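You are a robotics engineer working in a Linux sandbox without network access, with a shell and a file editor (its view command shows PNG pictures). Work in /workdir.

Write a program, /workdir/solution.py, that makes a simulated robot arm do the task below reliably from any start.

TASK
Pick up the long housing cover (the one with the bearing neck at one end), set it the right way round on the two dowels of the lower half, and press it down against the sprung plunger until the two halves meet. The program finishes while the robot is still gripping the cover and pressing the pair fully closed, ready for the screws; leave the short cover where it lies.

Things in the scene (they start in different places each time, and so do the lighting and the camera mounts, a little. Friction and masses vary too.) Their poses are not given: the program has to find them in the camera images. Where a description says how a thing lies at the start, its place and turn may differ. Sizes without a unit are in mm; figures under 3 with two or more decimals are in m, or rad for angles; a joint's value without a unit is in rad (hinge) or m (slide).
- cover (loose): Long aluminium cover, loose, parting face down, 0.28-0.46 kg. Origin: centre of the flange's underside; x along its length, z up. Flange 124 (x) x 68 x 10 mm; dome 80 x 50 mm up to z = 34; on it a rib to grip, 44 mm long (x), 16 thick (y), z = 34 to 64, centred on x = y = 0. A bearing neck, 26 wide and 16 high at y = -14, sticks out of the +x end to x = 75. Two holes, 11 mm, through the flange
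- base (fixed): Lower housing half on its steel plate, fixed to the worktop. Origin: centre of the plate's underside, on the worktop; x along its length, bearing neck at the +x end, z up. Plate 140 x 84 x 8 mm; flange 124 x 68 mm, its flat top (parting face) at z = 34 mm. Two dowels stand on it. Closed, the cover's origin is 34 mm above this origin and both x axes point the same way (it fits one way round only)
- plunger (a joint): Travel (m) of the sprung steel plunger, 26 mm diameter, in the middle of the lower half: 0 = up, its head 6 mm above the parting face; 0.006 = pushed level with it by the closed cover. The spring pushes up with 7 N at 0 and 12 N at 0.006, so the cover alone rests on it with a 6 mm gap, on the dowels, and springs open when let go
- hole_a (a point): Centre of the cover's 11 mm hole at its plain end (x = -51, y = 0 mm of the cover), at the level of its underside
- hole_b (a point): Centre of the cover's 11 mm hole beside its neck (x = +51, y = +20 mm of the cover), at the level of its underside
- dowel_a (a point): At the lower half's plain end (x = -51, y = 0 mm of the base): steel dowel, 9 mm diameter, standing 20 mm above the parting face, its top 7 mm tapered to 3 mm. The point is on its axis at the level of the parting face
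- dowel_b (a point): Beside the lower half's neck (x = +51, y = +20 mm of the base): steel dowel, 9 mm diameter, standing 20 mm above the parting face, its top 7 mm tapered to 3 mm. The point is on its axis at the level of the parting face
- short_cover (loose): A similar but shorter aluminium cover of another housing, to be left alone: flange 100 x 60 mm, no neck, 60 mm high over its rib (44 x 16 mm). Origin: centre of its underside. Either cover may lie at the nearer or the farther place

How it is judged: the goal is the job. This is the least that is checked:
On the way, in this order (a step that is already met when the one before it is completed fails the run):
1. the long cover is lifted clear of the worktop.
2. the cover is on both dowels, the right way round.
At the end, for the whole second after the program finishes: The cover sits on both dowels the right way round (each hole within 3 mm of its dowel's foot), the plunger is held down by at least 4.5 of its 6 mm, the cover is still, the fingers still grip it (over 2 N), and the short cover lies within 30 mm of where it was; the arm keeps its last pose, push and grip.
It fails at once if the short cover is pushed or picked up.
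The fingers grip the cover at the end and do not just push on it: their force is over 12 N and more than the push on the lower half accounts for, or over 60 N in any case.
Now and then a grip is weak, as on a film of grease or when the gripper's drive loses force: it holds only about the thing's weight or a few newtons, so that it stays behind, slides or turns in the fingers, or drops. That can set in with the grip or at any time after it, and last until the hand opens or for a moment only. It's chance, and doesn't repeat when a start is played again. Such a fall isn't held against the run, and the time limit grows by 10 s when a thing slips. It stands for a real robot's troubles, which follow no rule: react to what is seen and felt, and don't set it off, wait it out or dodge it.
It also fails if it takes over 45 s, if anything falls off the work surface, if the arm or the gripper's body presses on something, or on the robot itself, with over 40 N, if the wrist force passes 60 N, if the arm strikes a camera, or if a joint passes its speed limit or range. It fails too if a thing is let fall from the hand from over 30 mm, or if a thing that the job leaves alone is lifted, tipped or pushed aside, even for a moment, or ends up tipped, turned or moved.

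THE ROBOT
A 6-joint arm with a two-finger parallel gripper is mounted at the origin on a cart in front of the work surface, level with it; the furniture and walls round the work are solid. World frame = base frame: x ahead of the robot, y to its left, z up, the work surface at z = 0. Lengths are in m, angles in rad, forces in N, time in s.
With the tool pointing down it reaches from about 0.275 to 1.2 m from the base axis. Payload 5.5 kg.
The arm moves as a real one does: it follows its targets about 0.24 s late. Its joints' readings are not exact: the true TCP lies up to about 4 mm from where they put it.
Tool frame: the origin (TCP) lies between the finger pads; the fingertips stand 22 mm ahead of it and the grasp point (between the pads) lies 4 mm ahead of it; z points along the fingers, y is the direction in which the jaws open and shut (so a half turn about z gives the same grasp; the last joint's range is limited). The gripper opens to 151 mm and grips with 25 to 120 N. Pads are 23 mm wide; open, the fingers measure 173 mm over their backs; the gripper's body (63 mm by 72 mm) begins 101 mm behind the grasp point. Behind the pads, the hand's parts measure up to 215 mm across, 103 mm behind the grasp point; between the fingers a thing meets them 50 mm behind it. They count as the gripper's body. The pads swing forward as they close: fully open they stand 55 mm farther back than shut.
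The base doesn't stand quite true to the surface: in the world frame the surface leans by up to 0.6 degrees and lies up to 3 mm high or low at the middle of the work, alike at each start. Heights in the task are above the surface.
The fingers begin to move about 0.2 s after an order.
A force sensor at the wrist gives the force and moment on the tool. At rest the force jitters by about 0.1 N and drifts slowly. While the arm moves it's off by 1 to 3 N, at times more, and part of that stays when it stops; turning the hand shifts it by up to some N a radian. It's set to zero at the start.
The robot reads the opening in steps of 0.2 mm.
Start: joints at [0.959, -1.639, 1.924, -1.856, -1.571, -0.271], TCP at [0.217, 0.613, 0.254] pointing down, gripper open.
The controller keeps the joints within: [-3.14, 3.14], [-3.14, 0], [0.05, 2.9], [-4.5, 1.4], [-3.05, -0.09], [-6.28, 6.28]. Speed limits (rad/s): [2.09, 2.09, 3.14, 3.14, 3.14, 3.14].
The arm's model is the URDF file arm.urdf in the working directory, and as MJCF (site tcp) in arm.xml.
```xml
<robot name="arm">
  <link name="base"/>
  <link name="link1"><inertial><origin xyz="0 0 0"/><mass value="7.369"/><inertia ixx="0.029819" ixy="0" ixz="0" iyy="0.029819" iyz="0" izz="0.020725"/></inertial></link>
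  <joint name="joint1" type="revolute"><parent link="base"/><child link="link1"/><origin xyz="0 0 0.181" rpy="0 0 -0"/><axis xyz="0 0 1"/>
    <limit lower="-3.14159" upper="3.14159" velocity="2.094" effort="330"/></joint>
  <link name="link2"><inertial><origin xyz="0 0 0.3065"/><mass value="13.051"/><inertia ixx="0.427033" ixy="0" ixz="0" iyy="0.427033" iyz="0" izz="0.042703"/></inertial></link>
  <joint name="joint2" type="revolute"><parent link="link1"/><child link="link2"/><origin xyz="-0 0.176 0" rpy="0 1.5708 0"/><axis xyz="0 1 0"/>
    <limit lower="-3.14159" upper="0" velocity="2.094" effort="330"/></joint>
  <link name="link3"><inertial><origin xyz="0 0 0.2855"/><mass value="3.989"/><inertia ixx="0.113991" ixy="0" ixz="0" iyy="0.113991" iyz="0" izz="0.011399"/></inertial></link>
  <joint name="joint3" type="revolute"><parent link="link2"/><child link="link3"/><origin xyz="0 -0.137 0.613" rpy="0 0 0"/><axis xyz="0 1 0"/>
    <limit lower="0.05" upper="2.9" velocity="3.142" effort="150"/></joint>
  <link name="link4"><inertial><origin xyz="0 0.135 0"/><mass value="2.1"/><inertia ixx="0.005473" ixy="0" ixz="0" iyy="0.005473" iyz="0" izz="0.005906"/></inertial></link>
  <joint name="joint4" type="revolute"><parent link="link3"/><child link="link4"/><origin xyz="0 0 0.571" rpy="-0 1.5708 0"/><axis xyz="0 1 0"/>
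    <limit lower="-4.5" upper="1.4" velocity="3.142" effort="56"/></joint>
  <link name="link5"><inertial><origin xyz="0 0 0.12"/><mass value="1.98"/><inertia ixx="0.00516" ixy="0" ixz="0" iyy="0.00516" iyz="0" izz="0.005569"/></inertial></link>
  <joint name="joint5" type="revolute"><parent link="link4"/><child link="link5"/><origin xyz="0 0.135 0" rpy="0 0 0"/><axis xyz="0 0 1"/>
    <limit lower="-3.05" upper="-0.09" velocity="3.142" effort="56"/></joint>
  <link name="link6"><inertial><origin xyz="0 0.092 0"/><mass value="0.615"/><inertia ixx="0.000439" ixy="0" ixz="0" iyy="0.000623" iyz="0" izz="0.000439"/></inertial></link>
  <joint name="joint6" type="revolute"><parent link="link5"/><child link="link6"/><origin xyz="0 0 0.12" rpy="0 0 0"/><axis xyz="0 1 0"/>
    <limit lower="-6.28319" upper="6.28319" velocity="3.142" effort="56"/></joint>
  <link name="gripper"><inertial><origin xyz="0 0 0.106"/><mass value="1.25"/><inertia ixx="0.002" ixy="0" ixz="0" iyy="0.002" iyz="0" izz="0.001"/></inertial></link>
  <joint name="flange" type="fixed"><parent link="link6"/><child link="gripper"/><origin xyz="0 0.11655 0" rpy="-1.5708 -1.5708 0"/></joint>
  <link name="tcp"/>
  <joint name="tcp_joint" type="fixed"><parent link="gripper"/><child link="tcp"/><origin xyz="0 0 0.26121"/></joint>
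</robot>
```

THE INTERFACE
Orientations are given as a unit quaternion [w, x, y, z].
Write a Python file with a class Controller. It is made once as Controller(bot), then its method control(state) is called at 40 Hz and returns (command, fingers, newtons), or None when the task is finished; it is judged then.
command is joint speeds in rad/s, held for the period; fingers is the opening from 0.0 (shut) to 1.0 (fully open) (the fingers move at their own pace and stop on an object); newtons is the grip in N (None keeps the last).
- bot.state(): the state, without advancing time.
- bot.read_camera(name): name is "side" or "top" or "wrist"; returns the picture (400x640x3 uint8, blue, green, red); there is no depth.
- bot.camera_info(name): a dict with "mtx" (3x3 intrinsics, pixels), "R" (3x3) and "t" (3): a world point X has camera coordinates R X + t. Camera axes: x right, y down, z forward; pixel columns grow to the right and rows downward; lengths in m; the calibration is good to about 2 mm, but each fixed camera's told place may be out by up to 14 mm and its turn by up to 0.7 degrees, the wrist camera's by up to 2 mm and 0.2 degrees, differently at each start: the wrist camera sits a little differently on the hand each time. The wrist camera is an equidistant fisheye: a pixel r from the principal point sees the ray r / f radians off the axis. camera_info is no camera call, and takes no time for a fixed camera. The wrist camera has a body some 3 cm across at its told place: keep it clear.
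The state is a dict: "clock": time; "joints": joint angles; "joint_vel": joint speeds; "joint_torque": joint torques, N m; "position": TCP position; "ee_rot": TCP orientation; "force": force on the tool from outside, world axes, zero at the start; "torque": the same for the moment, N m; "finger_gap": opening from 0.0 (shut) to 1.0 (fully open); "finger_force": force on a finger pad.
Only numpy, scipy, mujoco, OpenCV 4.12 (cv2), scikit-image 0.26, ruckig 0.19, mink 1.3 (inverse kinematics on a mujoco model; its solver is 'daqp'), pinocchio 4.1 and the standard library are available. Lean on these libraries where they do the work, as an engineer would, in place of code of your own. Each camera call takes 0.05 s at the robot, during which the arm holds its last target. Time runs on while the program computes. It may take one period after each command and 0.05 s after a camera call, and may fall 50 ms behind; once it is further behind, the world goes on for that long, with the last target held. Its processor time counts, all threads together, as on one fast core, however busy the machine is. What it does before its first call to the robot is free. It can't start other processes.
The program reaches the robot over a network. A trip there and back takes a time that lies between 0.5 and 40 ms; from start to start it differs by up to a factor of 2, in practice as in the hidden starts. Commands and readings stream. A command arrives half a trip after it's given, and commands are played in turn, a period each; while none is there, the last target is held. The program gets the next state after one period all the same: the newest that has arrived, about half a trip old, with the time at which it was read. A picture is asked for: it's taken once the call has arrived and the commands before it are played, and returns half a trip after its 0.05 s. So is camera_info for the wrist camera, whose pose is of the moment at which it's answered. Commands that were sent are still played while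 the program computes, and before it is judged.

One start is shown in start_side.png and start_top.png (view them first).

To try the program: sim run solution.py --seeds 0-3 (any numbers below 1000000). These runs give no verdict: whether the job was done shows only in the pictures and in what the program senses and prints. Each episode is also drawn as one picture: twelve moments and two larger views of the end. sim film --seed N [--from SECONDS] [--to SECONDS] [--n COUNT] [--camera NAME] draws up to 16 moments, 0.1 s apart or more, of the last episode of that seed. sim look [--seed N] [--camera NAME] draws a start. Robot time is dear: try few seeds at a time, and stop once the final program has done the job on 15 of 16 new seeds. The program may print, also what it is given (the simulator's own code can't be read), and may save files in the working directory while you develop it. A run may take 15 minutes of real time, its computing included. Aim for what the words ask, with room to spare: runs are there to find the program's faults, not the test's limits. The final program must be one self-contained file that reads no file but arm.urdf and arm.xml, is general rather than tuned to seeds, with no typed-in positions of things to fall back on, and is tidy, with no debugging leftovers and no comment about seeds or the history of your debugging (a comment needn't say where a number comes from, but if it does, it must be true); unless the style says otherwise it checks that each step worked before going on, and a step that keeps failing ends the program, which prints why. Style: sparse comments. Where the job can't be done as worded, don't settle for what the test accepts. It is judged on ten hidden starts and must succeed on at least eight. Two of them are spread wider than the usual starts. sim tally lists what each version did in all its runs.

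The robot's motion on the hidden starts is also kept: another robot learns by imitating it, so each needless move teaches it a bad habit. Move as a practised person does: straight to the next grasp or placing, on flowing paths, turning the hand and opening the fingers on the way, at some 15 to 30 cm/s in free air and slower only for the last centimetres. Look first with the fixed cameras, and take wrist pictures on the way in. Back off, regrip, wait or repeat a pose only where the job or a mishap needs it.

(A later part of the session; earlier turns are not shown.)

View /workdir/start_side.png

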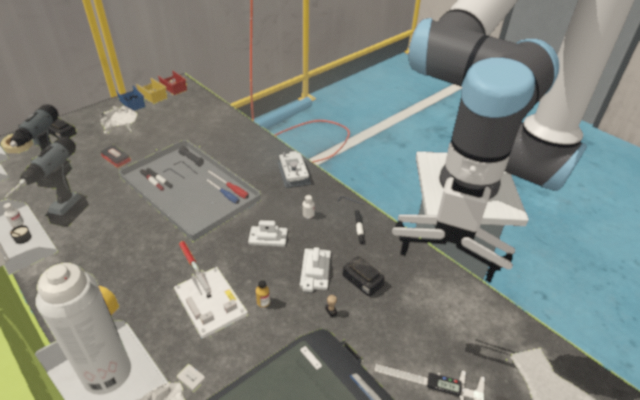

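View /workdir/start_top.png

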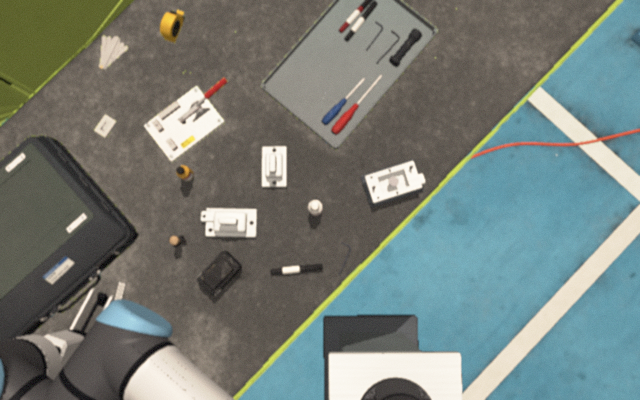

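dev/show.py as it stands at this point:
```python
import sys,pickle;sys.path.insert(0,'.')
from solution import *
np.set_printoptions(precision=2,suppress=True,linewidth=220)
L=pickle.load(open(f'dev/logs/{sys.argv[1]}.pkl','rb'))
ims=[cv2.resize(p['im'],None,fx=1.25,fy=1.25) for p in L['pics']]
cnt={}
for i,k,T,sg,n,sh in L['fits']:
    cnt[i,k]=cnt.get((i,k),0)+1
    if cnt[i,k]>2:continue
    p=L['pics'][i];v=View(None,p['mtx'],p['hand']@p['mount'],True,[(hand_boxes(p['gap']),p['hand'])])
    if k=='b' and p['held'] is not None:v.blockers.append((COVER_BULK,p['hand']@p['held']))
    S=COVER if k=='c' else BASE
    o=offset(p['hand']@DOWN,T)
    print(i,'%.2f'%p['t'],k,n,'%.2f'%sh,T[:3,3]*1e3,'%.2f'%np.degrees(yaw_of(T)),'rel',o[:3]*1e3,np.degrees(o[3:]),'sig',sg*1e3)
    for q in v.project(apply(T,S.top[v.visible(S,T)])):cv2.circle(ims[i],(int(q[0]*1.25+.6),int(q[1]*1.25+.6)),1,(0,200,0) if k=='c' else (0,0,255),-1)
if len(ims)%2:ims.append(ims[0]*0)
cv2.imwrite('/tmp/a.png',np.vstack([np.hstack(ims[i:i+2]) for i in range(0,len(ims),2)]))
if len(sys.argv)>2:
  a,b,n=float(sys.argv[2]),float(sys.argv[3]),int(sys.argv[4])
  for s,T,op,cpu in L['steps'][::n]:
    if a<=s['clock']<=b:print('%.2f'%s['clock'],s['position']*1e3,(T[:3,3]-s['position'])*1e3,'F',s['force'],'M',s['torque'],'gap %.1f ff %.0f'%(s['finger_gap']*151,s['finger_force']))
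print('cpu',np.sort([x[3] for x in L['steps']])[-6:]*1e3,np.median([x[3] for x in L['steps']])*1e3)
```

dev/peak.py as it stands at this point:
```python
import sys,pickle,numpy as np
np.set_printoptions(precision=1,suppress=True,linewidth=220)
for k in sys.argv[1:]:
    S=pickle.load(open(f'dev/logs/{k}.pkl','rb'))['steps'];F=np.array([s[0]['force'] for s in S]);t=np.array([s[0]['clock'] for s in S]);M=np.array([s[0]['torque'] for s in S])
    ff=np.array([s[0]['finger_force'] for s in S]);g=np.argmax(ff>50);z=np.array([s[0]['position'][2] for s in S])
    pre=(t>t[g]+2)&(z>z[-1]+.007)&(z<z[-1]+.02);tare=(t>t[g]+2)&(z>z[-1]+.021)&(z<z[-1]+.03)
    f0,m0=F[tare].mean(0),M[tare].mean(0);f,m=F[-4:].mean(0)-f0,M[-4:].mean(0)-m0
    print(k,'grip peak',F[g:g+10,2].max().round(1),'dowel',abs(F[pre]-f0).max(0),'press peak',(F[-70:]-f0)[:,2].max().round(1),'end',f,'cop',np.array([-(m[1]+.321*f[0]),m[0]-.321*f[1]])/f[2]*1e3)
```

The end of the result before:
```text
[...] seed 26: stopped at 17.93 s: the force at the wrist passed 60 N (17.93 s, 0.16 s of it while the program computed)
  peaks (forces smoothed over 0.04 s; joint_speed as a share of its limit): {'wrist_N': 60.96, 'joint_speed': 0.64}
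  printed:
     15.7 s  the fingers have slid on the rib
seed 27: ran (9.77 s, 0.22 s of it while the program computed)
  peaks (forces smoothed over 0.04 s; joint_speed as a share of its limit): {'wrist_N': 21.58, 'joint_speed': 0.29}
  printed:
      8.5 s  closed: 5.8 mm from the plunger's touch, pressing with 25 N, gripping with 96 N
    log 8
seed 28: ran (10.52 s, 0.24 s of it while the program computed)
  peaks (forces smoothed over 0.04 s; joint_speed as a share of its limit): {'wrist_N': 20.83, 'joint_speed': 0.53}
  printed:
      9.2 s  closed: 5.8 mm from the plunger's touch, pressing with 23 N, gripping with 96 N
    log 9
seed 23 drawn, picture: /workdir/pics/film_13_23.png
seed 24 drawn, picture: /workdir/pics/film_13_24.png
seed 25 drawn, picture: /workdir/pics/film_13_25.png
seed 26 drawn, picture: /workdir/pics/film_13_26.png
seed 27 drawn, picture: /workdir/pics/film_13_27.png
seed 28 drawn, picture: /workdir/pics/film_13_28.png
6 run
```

```bash
cd /workdir; python dev/show.py 7 5.5 10 2; python dev/peak.py 5 6 8 9; sim film --seed 26 --from 3 --to 18 --n 16 --camera wrist
```

View /tmp/a.png

```text
0 2.08 c 35 0.97 [527.15 304.88  -0.48] 140.55 rel [ -89.25   -7.78 -158.87] [-0.   -0.   11.96] sig [ 0.97  0.77  1.59  0.17  0.17 16.32]
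1 2.57 c 87 0.98 [527.81 303.37  -1.12] 140.83 rel [ -17.6     2.95 -133.18] [ 0.  -0.   1.4] sig [0.27 0.1  0.55 0.17 0.17 2.77]
2 5.34 b 112 0.95 [621.05 -18.1   -8.25] -89.04 rel [ -49.36  221.43 -154.75] [ 0.03  0.03 87.03] sig [0.75 0.57 1.05 0.17 0.17 3.17]
2 5.34 c 65 0.96 [557.24 196.95  85.37] -175.77 rel [ -0.39   2.51 -61.16] [-0.    0.02  0.29] sig [0.25 0.1  0.46 3.49 3.45 2.98]
3 6.19 b 32 0.50 [617.78 -18.15  -6.75] -89.24 rel [  33.62   23.03 -153.34] [ 0.03  0.01 13.28] sig [3.09 0.28 1.43 0.17 0.17 3.08]
3 6.19 c 29 0.91 [605.1   19.78  85.61] -102.30 rel [ -0.64   2.37 -60.98] [-0.01  0.    0.22] sig [0.44 0.32 1.95 3.9  3.84 2.74]
4 10.74 b 89 1.00 [616.96  -8.83   0.88] -89.26 rel [ 122.76   30.22 -158.07] [ 0.04 -0.01 -0.22] sig [0.12 0.08 0.58 0.17 0.17 1.94]
4 10.74 c 62 0.95 [587.05 113.79  97.36] -88.89 rel [ -0.35   2.31 -61.63] [-0.    0.01  0.14] sig [0.22 0.09 0.46 3.9  3.81 2.28]
5 11.57 b 39 0.93 [616.4   -9.57   1.31] -89.27 rel [  35.43   12.48 -157.69] [ 0.03 -0.   -0.01] sig [0.18 0.28 0.87 0.17 0.17 5.59]
5 11.57 c 26 0.90 [605.86  26.23  97.58] -89.15 rel [ -0.5    2.35 -61.42] [-0.01 -0.01  0.1 ] sig [0.81 0.16 1.02 4.27 4.16 2.41]
6 14.64 c 65 0.96 [616.66 -10.15  36.39] -89.28 rel [  0.19   2.13 -59.88] [-0.01 -0.03  0.12] sig [0.21 0.09 0.46 4.27 4.11 2.06]
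5.52 [569.18 153.21 146.56] [ 13.14 -53.35   0.32] F [-0.84  2.01 -4.39] M [ 0.07 -0.02 -0.01] gap 10.8 ff 92
5.57 [571.76 143.29 146.56] [ 13.27 -54.87   0.32] F [-1.07  1.53 -3.84] M [ 0.05 -0.01 -0.01] gap 10.8 ff 92
5.62 [574.39 133.   146.56] [ 13.34 -56.02   0.32] F [ 0.82  0.73 -3.57] M [ 0.05 -0.05 -0.01] gap 10.8 ff 92
5.67 [577.06 122.39 146.56] [ 13.38 -56.85   0.31] F [ 0.71  1.24 -2.76] M [ 0.04 -0.04 -0.01] gap 10.8 ff 92
5.72 [579.75 111.54 146.57] [ 13.4  -57.43   0.31] F [ 1.07 -0.01 -2.5 ] M [ 0.02 -0.05 -0.03] gap 10.8 ff 92
5.77 [582.45 100.51 146.57] [ 13.4  -57.84   0.31] F [ 0.59 -0.62 -2.56] M [ 0.01 -0.04 -0.01] gap 10.8 ff 92
5.82 [585.16  89.36 146.57] [ 13.4  -58.01   0.31] F [ 2.09  1.92 -4.75] M [-0.   -0.05  0.01] gap 10.8 ff 92
5.87 [587.87  78.13 146.57] [ 13.39 -57.58   0.31] F [ 1.36  2.44 -3.88] M [ 0.   -0.04 -0.01] gap 10.8 ff 92
5.92 [590.58  66.85 146.58] [ 13.38 -56.15   0.3 ] F [ 0.2   2.4  -2.72] M [-0.02 -0.03 -0.  ] gap 10.8 ff 92
5.97 [593.29  55.63 146.58] [ 13.38 -53.42   0.3 ] F [-0.14 -1.31 -1.53] M [-0.06 -0.03  0.01] gap 10.8 ff 92
6.02 [596.    44.63 146.58] [ 13.38 -49.41   0.29] F [ 0.53  0.47 -3.05] M [-0.09 -0.04 -0.01] gap 10.8 ff 92
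6.07 [598.68  34.09 146.59] [ 13.4  -44.36   0.29] F [ 0.34 -0.44 -3.46] M [-0.16 -0.04  0.01] gap 10.8 ff 92
6.12 [601.35  24.26 146.59] [ 13.34 -38.52   0.29] F [-0.6  -1.8  -3.54] M [-0.2  -0.04  0.  ] gap 10.8 ff 92
6.22 [606.58   7.57 146.6 ] [ 10.24 -24.33   0.17] F [-0.79 -2.89 -3.77] M [-0.32 -0.1   0.02] gap 10.8 ff 92
6.27 [608.84   1.25 146.61] [  9.22 -19.26  -0.56] F [ 0.98 -1.02 -2.82] M [-0.24 -0.09 -0.  ] gap 10.8 ff 92
6.32 [610.83  -3.79 146.58] [  7.67 -14.66  -2.49] F [-0.22 -0.59 -3.94] M [-0.19 -0.05 -0.  ] gap 10.8 ff 92
6.37 [612.65  -7.81 146.45] [  5.89 -10.68  -5.58] F [-0.13 -1.52 -3.86] M [-0.19 -0.08 -0.  ] gap 10.8 ff 92
6.42 [614.24 -10.94 146.05] [ 4.3  -7.56 -9.05] F [-0.12 -1.12 -3.35] M [-0.18 -0.1  -0.01] gap 10.8 ff 92
6.47 [615.5  -13.25 145.11] [  3.04  -5.24 -12.11] F [ 0.4  -0.6  -2.58] M [-0.15 -0.09  0.  ] gap 10.8 ff 92
6.52 [616.42 -14.9  143.51] [  2.12  -3.59 -14.51] F [ 0.29 -0.38 -2.16] M [-0.11 -0.09  0.  ] gap 10.8 ff 92
6.57 [617.06 -16.05 141.25] [  1.48  -2.44 -16.26] F [ 1.28 -0.17 -3.  ] M [-0.06 -0.07 -0.01] gap 10.8 ff 92
6.62 [617.49 -16.83 138.48] [  1.05  -1.66 -17.48] F [ 1.42 -0.55 -2.9 ] M [-0.05 -0.06 -0.01] gap 10.8 ff 92
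6.67 [617.78 -17.36 135.32] [  0.76  -1.13 -18.31] F [ 0.12  0.34 -2.94] M [-0.05 -0.05 -0.  ] gap 10.8 ff 92
6.72 [617.97 -17.72 131.9 ] [  0.57  -0.78 -18.55] F [ 0.23  0.11 -2.9 ] M [-0.01 -0.06 -0.  ] gap 10.8 ff 92
6.77 [618.1  -17.95 128.29] [  0.44  -0.54 -17.65] F [-0.09  0.23 -3.38] M [-0.04 -0.04 -0.  ] gap 10.8 ff 92
6.82 [618.18 -18.11 124.6 ] [  0.36  -0.38 -15.3 ] F [-0.    0.18 -4.48] M [-0.03 -0.03 -0.  ] gap 10.8 ff 92
6.87 [618.2  -18.21 121.01] [  0.34  -0.28 -12.46] F [ 0.33 -0.53 -4.15] M [-0.02 -0.04 -0.02] gap 10.8 ff 92
6.92 [618.18 -18.26 117.77] [ 0.36 -0.23 -9.97] F [ 0.61  0.21 -3.5 ] M [-0.02 -0.04 -0.01] gap 10.8 ff 92
6.97 [618.56 -18.45 115.58] [-0.03 -0.04 -0.8 ] F [-7.23  0.31 34.27] M [0.1  2.98 0.  ] gap 11.0 ff 98
7.02 [620.04 -18.95 115.15] [-1.53  0.46 -0.28] F [-10.27   3.84  50.8 ] M [ 1.17  4.23 -0.01] gap 11.0 ff 101
7.07 [620.79 -19.19 115.12] [-2.3   0.72 -0.18] F [-6.68  2.16 41.84] M [ 0.6   2.89 -0.04] gap 11.0 ff 100
7.12 [620.86 -19.27 115.26] [-2.37  0.79 -0.32] F [-2.15 -0.48 29.53] M [-0.23  0.85 -0.04] gap 11.0 ff 98
7.17 [620.72 -19.27 115.44] [-2.22  0.79 -1.24] F [ 1.84 -1.67 20.63] M [-0.66 -0.69 -0.02] gap 10.8 ff 96
7.22 [620.6  -19.24 115.62] [-2.07  0.75 -2.17] F [ 3.83 -2.1  15.84] M [-0.82 -1.63 -0.03] gap 10.8 ff 95
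7.27 [620.52 -19.2  115.72] [-1.97  0.69 -3.03] F [ 3.7  -1.5  15.53] M [-0.62 -1.61 -0.02] gap 10.8 ff 95
7.32 [620.48 -19.17 115.72] [-1.92  0.67 -3.78] F [ 3.48 -1.24 16.88] M [-0.55 -1.46 -0.01] gap 10.8 ff 95
7.37 [620.52 -19.18 115.64] [-1.96  0.68 -4.45] F [ 1.9  -0.79 21.19] M [-0.35 -0.77 -0.02] gap 10.8 ff 96
7.42 [620.64 -19.21 115.51] [-2.08  0.7  -0.8 ] F [-0.47  0.38 27.24] M [ 0.01  0.12 -0.  ] gap 11.0 ff 97
7.47 [620.82 -19.24 115.35] [-2.27  0.74 -0.66] F [-3.09  1.38 34.55] M [ 0.42  1.3  -0.02] gap 11.0 ff 99
7.52 [620.86 -19.25 115.38] [-2.32  0.75 -0.7 ] F [-1.61  0.38 28.77] M [ 0.07  0.64 -0.02] gap 11.0 ff 98
7.57 [620.74 -19.23 115.5 ] [-2.19  0.74 -1.57] F [ 0.76 -1.1  22.16] M [-0.31 -0.37 -0.01] gap 10.8 ff 96
7.62 [620.6  -19.21 115.62] [-2.06  0.71 -2.45] F [ 2.55 -1.25 17.87] M [-0.51 -1.11 -0.03] gap 10.8 ff 96
7.67 [620.53 -19.19 115.69] [-1.99  0.69 -3.26] F [ 3.22 -1.31 17.05] M [-0.52 -1.35 -0.02] gap 10.8 ff 95
7.72 [620.53 -19.18 115.67] [-1.99  0.68 -3.99] F [ 2.32 -1.   19.38] M [-0.42 -1.01 -0.02] gap 10.8 ff 96
7.77 [620.59 -19.2  115.57] [-2.05  0.7  -4.64] F [ 0.73 -0.18 23.77] M [-0.17 -0.32 -0.03] gap 11.0 ff 97
7.82 [620.73 -19.23 115.44] [-2.18  0.73 -0.8 ] F [-1.87  0.76 30.35] M [ 0.2   0.66 -0.03] gap 11.0 ff 98
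7.87 [620.91 -19.25 115.28] [-2.37  0.76 -0.65] F [-4.54  1.85 38.15] M [ 0.63  1.85 -0.04] gap 11.0 ff 99
7.92 [620.94 -19.26 115.31] [-2.42  0.77 -0.7 ] F [-2.3   0.76 31.31] M [ 0.24  1.09 -0.04] gap 11.0 ff 98
7.97 [620.79 -19.25 115.43] [-2.27  0.76 -1.58] F [ 0.09 -0.47 24.06] M [-0.23 -0.03 -0.02] gap 11.0 ff 97
8.02 [620.63 -19.21 115.56] [-2.11  0.72 -2.45] F [ 2.05 -0.97 19.59] M [-0.43 -0.8  -0.03] gap 10.8 ff 96
8.07 [620.57 -19.2  115.64] [-2.04  0.7  -3.28] F [ 2.58 -1.18 18.58] M [-0.47 -1.12 -0.02] gap 10.8 ff 96
8.12 [620.57 -19.19 115.63] [-2.03  0.7  -4.02] F [ 1.94 -0.83 20.52] M [-0.37 -0.82 -0.02] gap 10.8 ff 96
8.17 [620.62 -19.21 115.54] [-2.09  0.71 -4.68] F [ 0.12 -0.05 25.08] M [-0.13 -0.14 -0.03] gap 11.0 ff 97
8.22 [620.75 -19.23 115.41] [-2.22  0.73 -0.8 ] F [-1.91  0.73 31.36] M [ 0.26  0.83 -0.01] gap 11.0 ff 98
8.27 [620.93 -19.26 115.26] [-2.4   0.77 -0.66] F [-4.8   1.76 39.02] M [ 0.68  2.02 -0.02] gap 11.0 ff 99
8.32 [620.96 -19.27 115.29] [-2.44  0.78 -0.71] F [-2.74  0.8  32.17] M [ 0.27  1.21 -0.02] gap 11.0 ff 98
8.37 [620.8  -19.25 115.41] [-2.29  0.76 -1.59] F [-0.19 -0.34 24.37] M [-0.2   0.07 -0.01] gap 11.0 ff 97
8.42 [620.64 -19.21 115.54] [-2.12  0.73 -2.46] F [ 1.72 -0.97 19.69] M [-0.4  -0.71 -0.  ] gap 10.8 ff 96
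8.47 [620.58 -19.2  115.62] [-2.06  0.71 -3.29] F [ 2.41 -0.75 18.97] M [-0.46 -1.05 -0.02] gap 10.8 ff 96
8.52 [620.57 -19.19 115.62] [-2.05  0.7  -4.04] F [ 1.7  -0.55 20.96] M [-0.34 -0.77 -0.04] gap 10.8 ff 96
8.57 [620.63 -19.21 115.53] [-2.1   0.72 -4.7 ] F [ 0.05  0.07 25.48] M [-0.1  -0.07 -0.02] gap 11.0 ff 97
8.62 [620.76 -19.23 115.4 ] [-2.23  0.74 -0.8 ] F [-2.04  1.11 31.87] M [ 0.27  0.87 -0.03] gap 11.0 ff 98
8.67 [620.93 -19.26 115.24] [-2.41  0.77 -0.66] F [-4.65  2.24 39.4 ] M [ 0.7   2.08 -0.02] gap 11.0 ff 99
8.72 [620.97 -19.26 115.28] [-2.45  0.78 -0.71] F [-2.63  1.01 32.5 ] M [ 0.27  1.24 -0.03] gap 11.0 ff 98
8.77 [620.81 -19.25 115.41] [-2.29  0.76 -1.59] F [ 0.24 -0.55 24.95] M [-0.19  0.1  -0.04] gap 11.0 ff 97
8.82 [620.64 -19.21 115.53] [-2.12  0.73 -2.46] F [ 2.22 -1.22 20.1 ] M [-0.39 -0.69 -0.03] gap 10.8 ff 96
8.87 [620.59 -19.2  115.62] [-2.06  0.71 -3.3 ] F [ 2.91 -1.33 19.22] M [-0.44 -1.03 -0.04] gap 10.8 ff 96
8.92 [620.58 -19.19 115.61] [-2.05  0.7  -4.04] F [ 2.05 -1.04 21.09] M [-0.35 -0.77 -0.04] gap 10.8 ff 96
8.97 [620.63 -19.21 115.53] [-2.11  0.72 -4.71] F [ 0.43 -0.12 25.74] M [-0.1  -0.05 -0.03] gap 11.0 ff 97
9.02 [620.76 -19.23 115.39] [-2.23  0.74 -4.85] F [-1.65  0.65 32.01] M [ 0.26  0.89 -0.03] gap 11.0 ff 98
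9.07 [620.93 -19.25 115.23] [-2.41  0.76 -3.96] F [-4.7   2.21 39.8 ] M [ 0.72  2.14 -0.03] gap 11.0 ff 99
9.12 [621.12 -19.28 115.09] [-2.59  0.79 -1.83] F [-7.39  3.38 46.32] M [ 1.11  3.3  -0.05] gap 11.0 ff 100
9.17 [621.22 -19.3  115.03] [-2.69  0.81  1.9 ] F [-8.35  3.16 47.32] M [ 1.11  3.66 -0.03] gap 11.0 ff 101
9.22 [621.16 -19.3  115.11] [-2.63  0.81  7.16] F [-4.93  1.53 38.07] M [ 0.53  2.34 -0.03] gap 11.0 ff 99
9.27 [620.81 -19.26 115.42] [-2.28  0.77 13.35] F [ 1.71 -2.07 17.12] M [-0.74 -0.55 -0.01] gap 10.8 ff 96
9.32 [619.96 -18.97 116.08] [-1.43  0.48 19.75] F [ 1.39  0.59 -1.68] M [-0.07 -0.43 -0.01] gap 10.8 ff 93
9.37 [618.59 -18.52 117.49] [-0.07  0.03 25.3 ] F [-0.81  0.54 -5.51] M [ 0.    0.19 -0.01] gap 10.8 ff 92
9.42 [618.12 -18.37 120.77] [ 0.39 -0.05 28.27] F [-0.46  0.67 -4.19] M [ 0.02  0.04 -0.01] gap 10.8 ff 92
9.47 [618.12 -18.37 125.41] [ 0.26  0.46 28.57] F [-0.43  0.31 -3.1 ] M [-0.01 -0.03 -0.01] gap 10.8 ff 92
9.52 [618.23 -18.37 130.74] [-0.2   1.85 26.44] F [ 0.32  0.3  -3.23] M [-0.02 -0.04 -0.01] gap 10.8 ff 92
9.57 [618.34 -18.27 136.28] [-0.99  4.44 22.49] F [ 0.43 -0.15 -3.26] M [-0.04 -0.04  0.01] gap 10.8 ff 92
9.62 [618.37 -18.03 141.56] [-2.09  8.37 17.71] F [ 0.73 -0.83 -2.74] M [-0.11 -0.07 -0.  ] gap 10.8 ff 92
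9.67 [618.27 -17.33 146.18] [-3.44 13.35 13.13] F [ 0.09 -1.25 -2.15] M [-0.15 -0.07 -0.01] gap 10.8 ff 92
9.72 [617.95 -15.92 149.91] [-4.94 19.12  9.41] F [-0.02 -1.94 -1.97] M [-0.19 -0.08 -0.02] gap 10.8 ff 92
9.77 [617.36 -13.58 152.7 ] [-6.56 25.45  6.61] F [-0.5  -2.35 -2.36] M [-0.22 -0.08  0.01] gap 10.8 ff 92
9.82 [616.47 -10.14 154.7 ] [-8.23 32.11  4.61] F [ 1.17 -1.6  -3.01] M [-0.25 -0.09  0.02] gap 10.8 ff 92
9.87 [615.27  -5.48 156.09] [-9.87 38.58  3.22] F [ 1.41 -0.82 -4.5 ] M [-0.28 -0.09 -0.02] gap 10.8 ff 92
9.92 [613.77   0.47 157.04] [-11.35  44.35   2.27] F [-0.07 -0.33 -4.26] M [-0.23 -0.09 -0.01] gap 10.8 ff 92
9.97 [611.97   7.71 157.69] [-12.57  49.     1.62] F [ 1.44  0.54 -3.14] M [-0.21 -0.08  0.  ] gap 10.8 ff 92
cpu [ 18.25  18.86  19.97  31.09  43.9  312.56] 0.0
5 grip peak 35.0 dowel [1.  0.7 1. ] press peak 30.1 end [-14.6   5.5  30. ] cop [-40.8   2.5]
6 grip peak 27.9 dowel [0.9 0.7 0.7] press peak 23.6 end [-5.5  2.3 23.4] cop [-15.3  -4.8]
8 grip peak 28.0 dowel [0.8 1.  0.9] press peak 25.2 end [-4.6  0.6 24.8] cop [-16.5  -9.5]
9 grip peak 28.3 dowel [1.  0.4 0.7] press peak 23.0 end [-6.9  2.5 23. ] cop [-21.7  -3.7]
picture: /workdir/pics/part_0_26.png
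```

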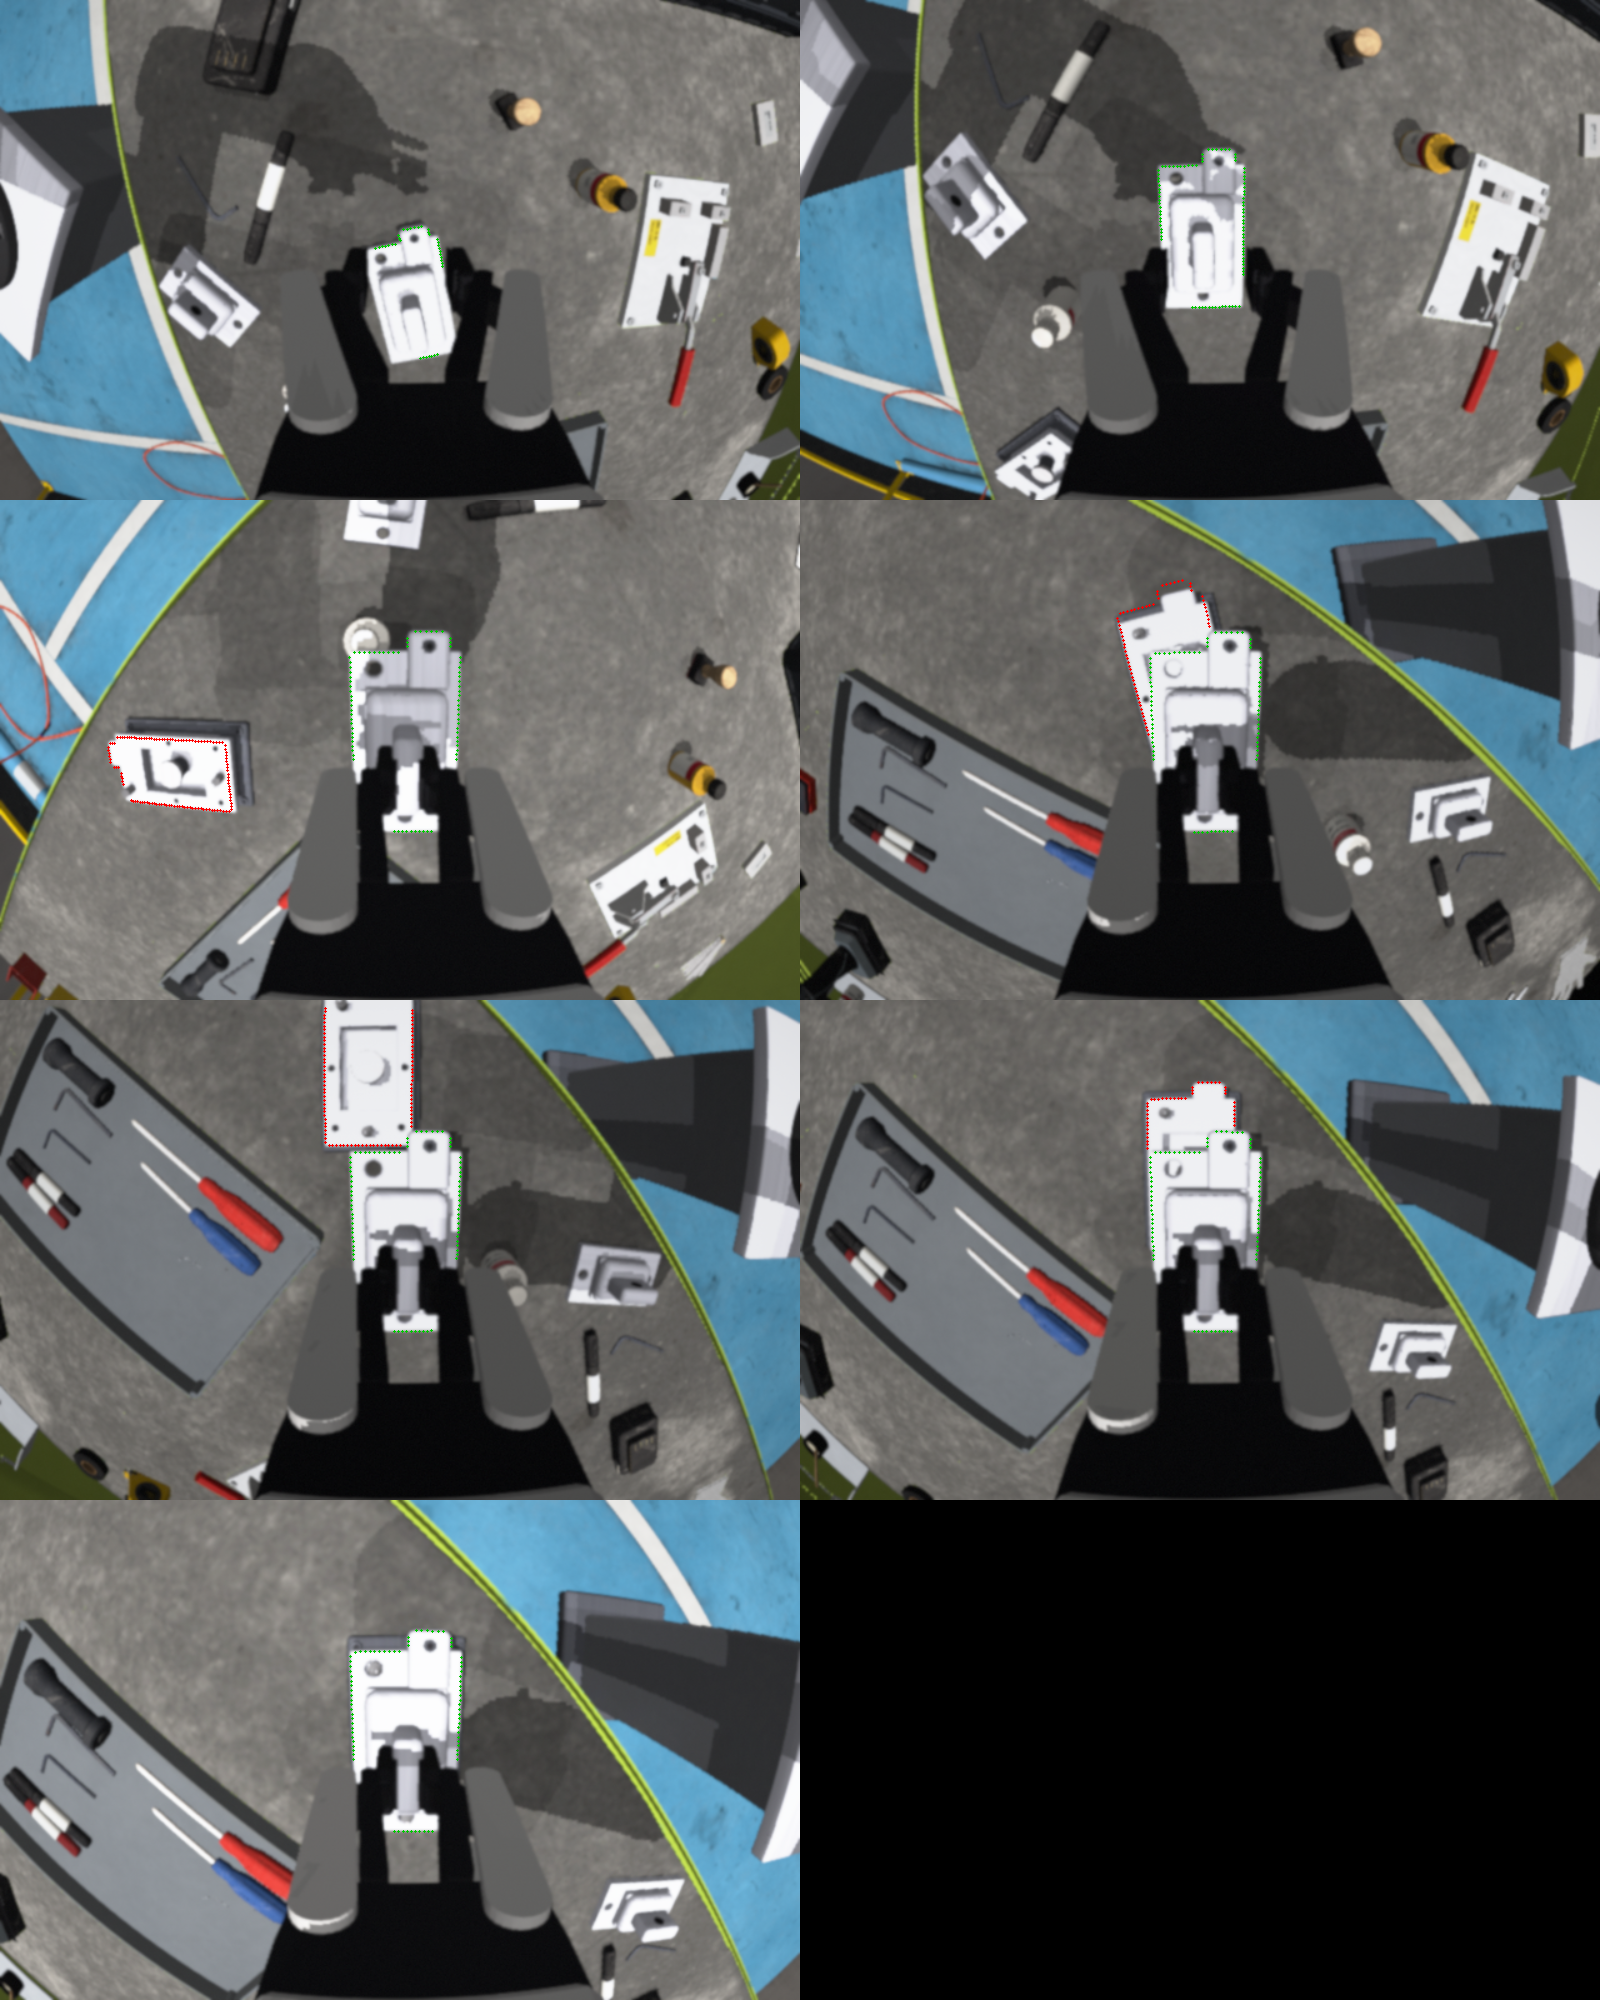

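View /workdir/pics/part_0_26.png

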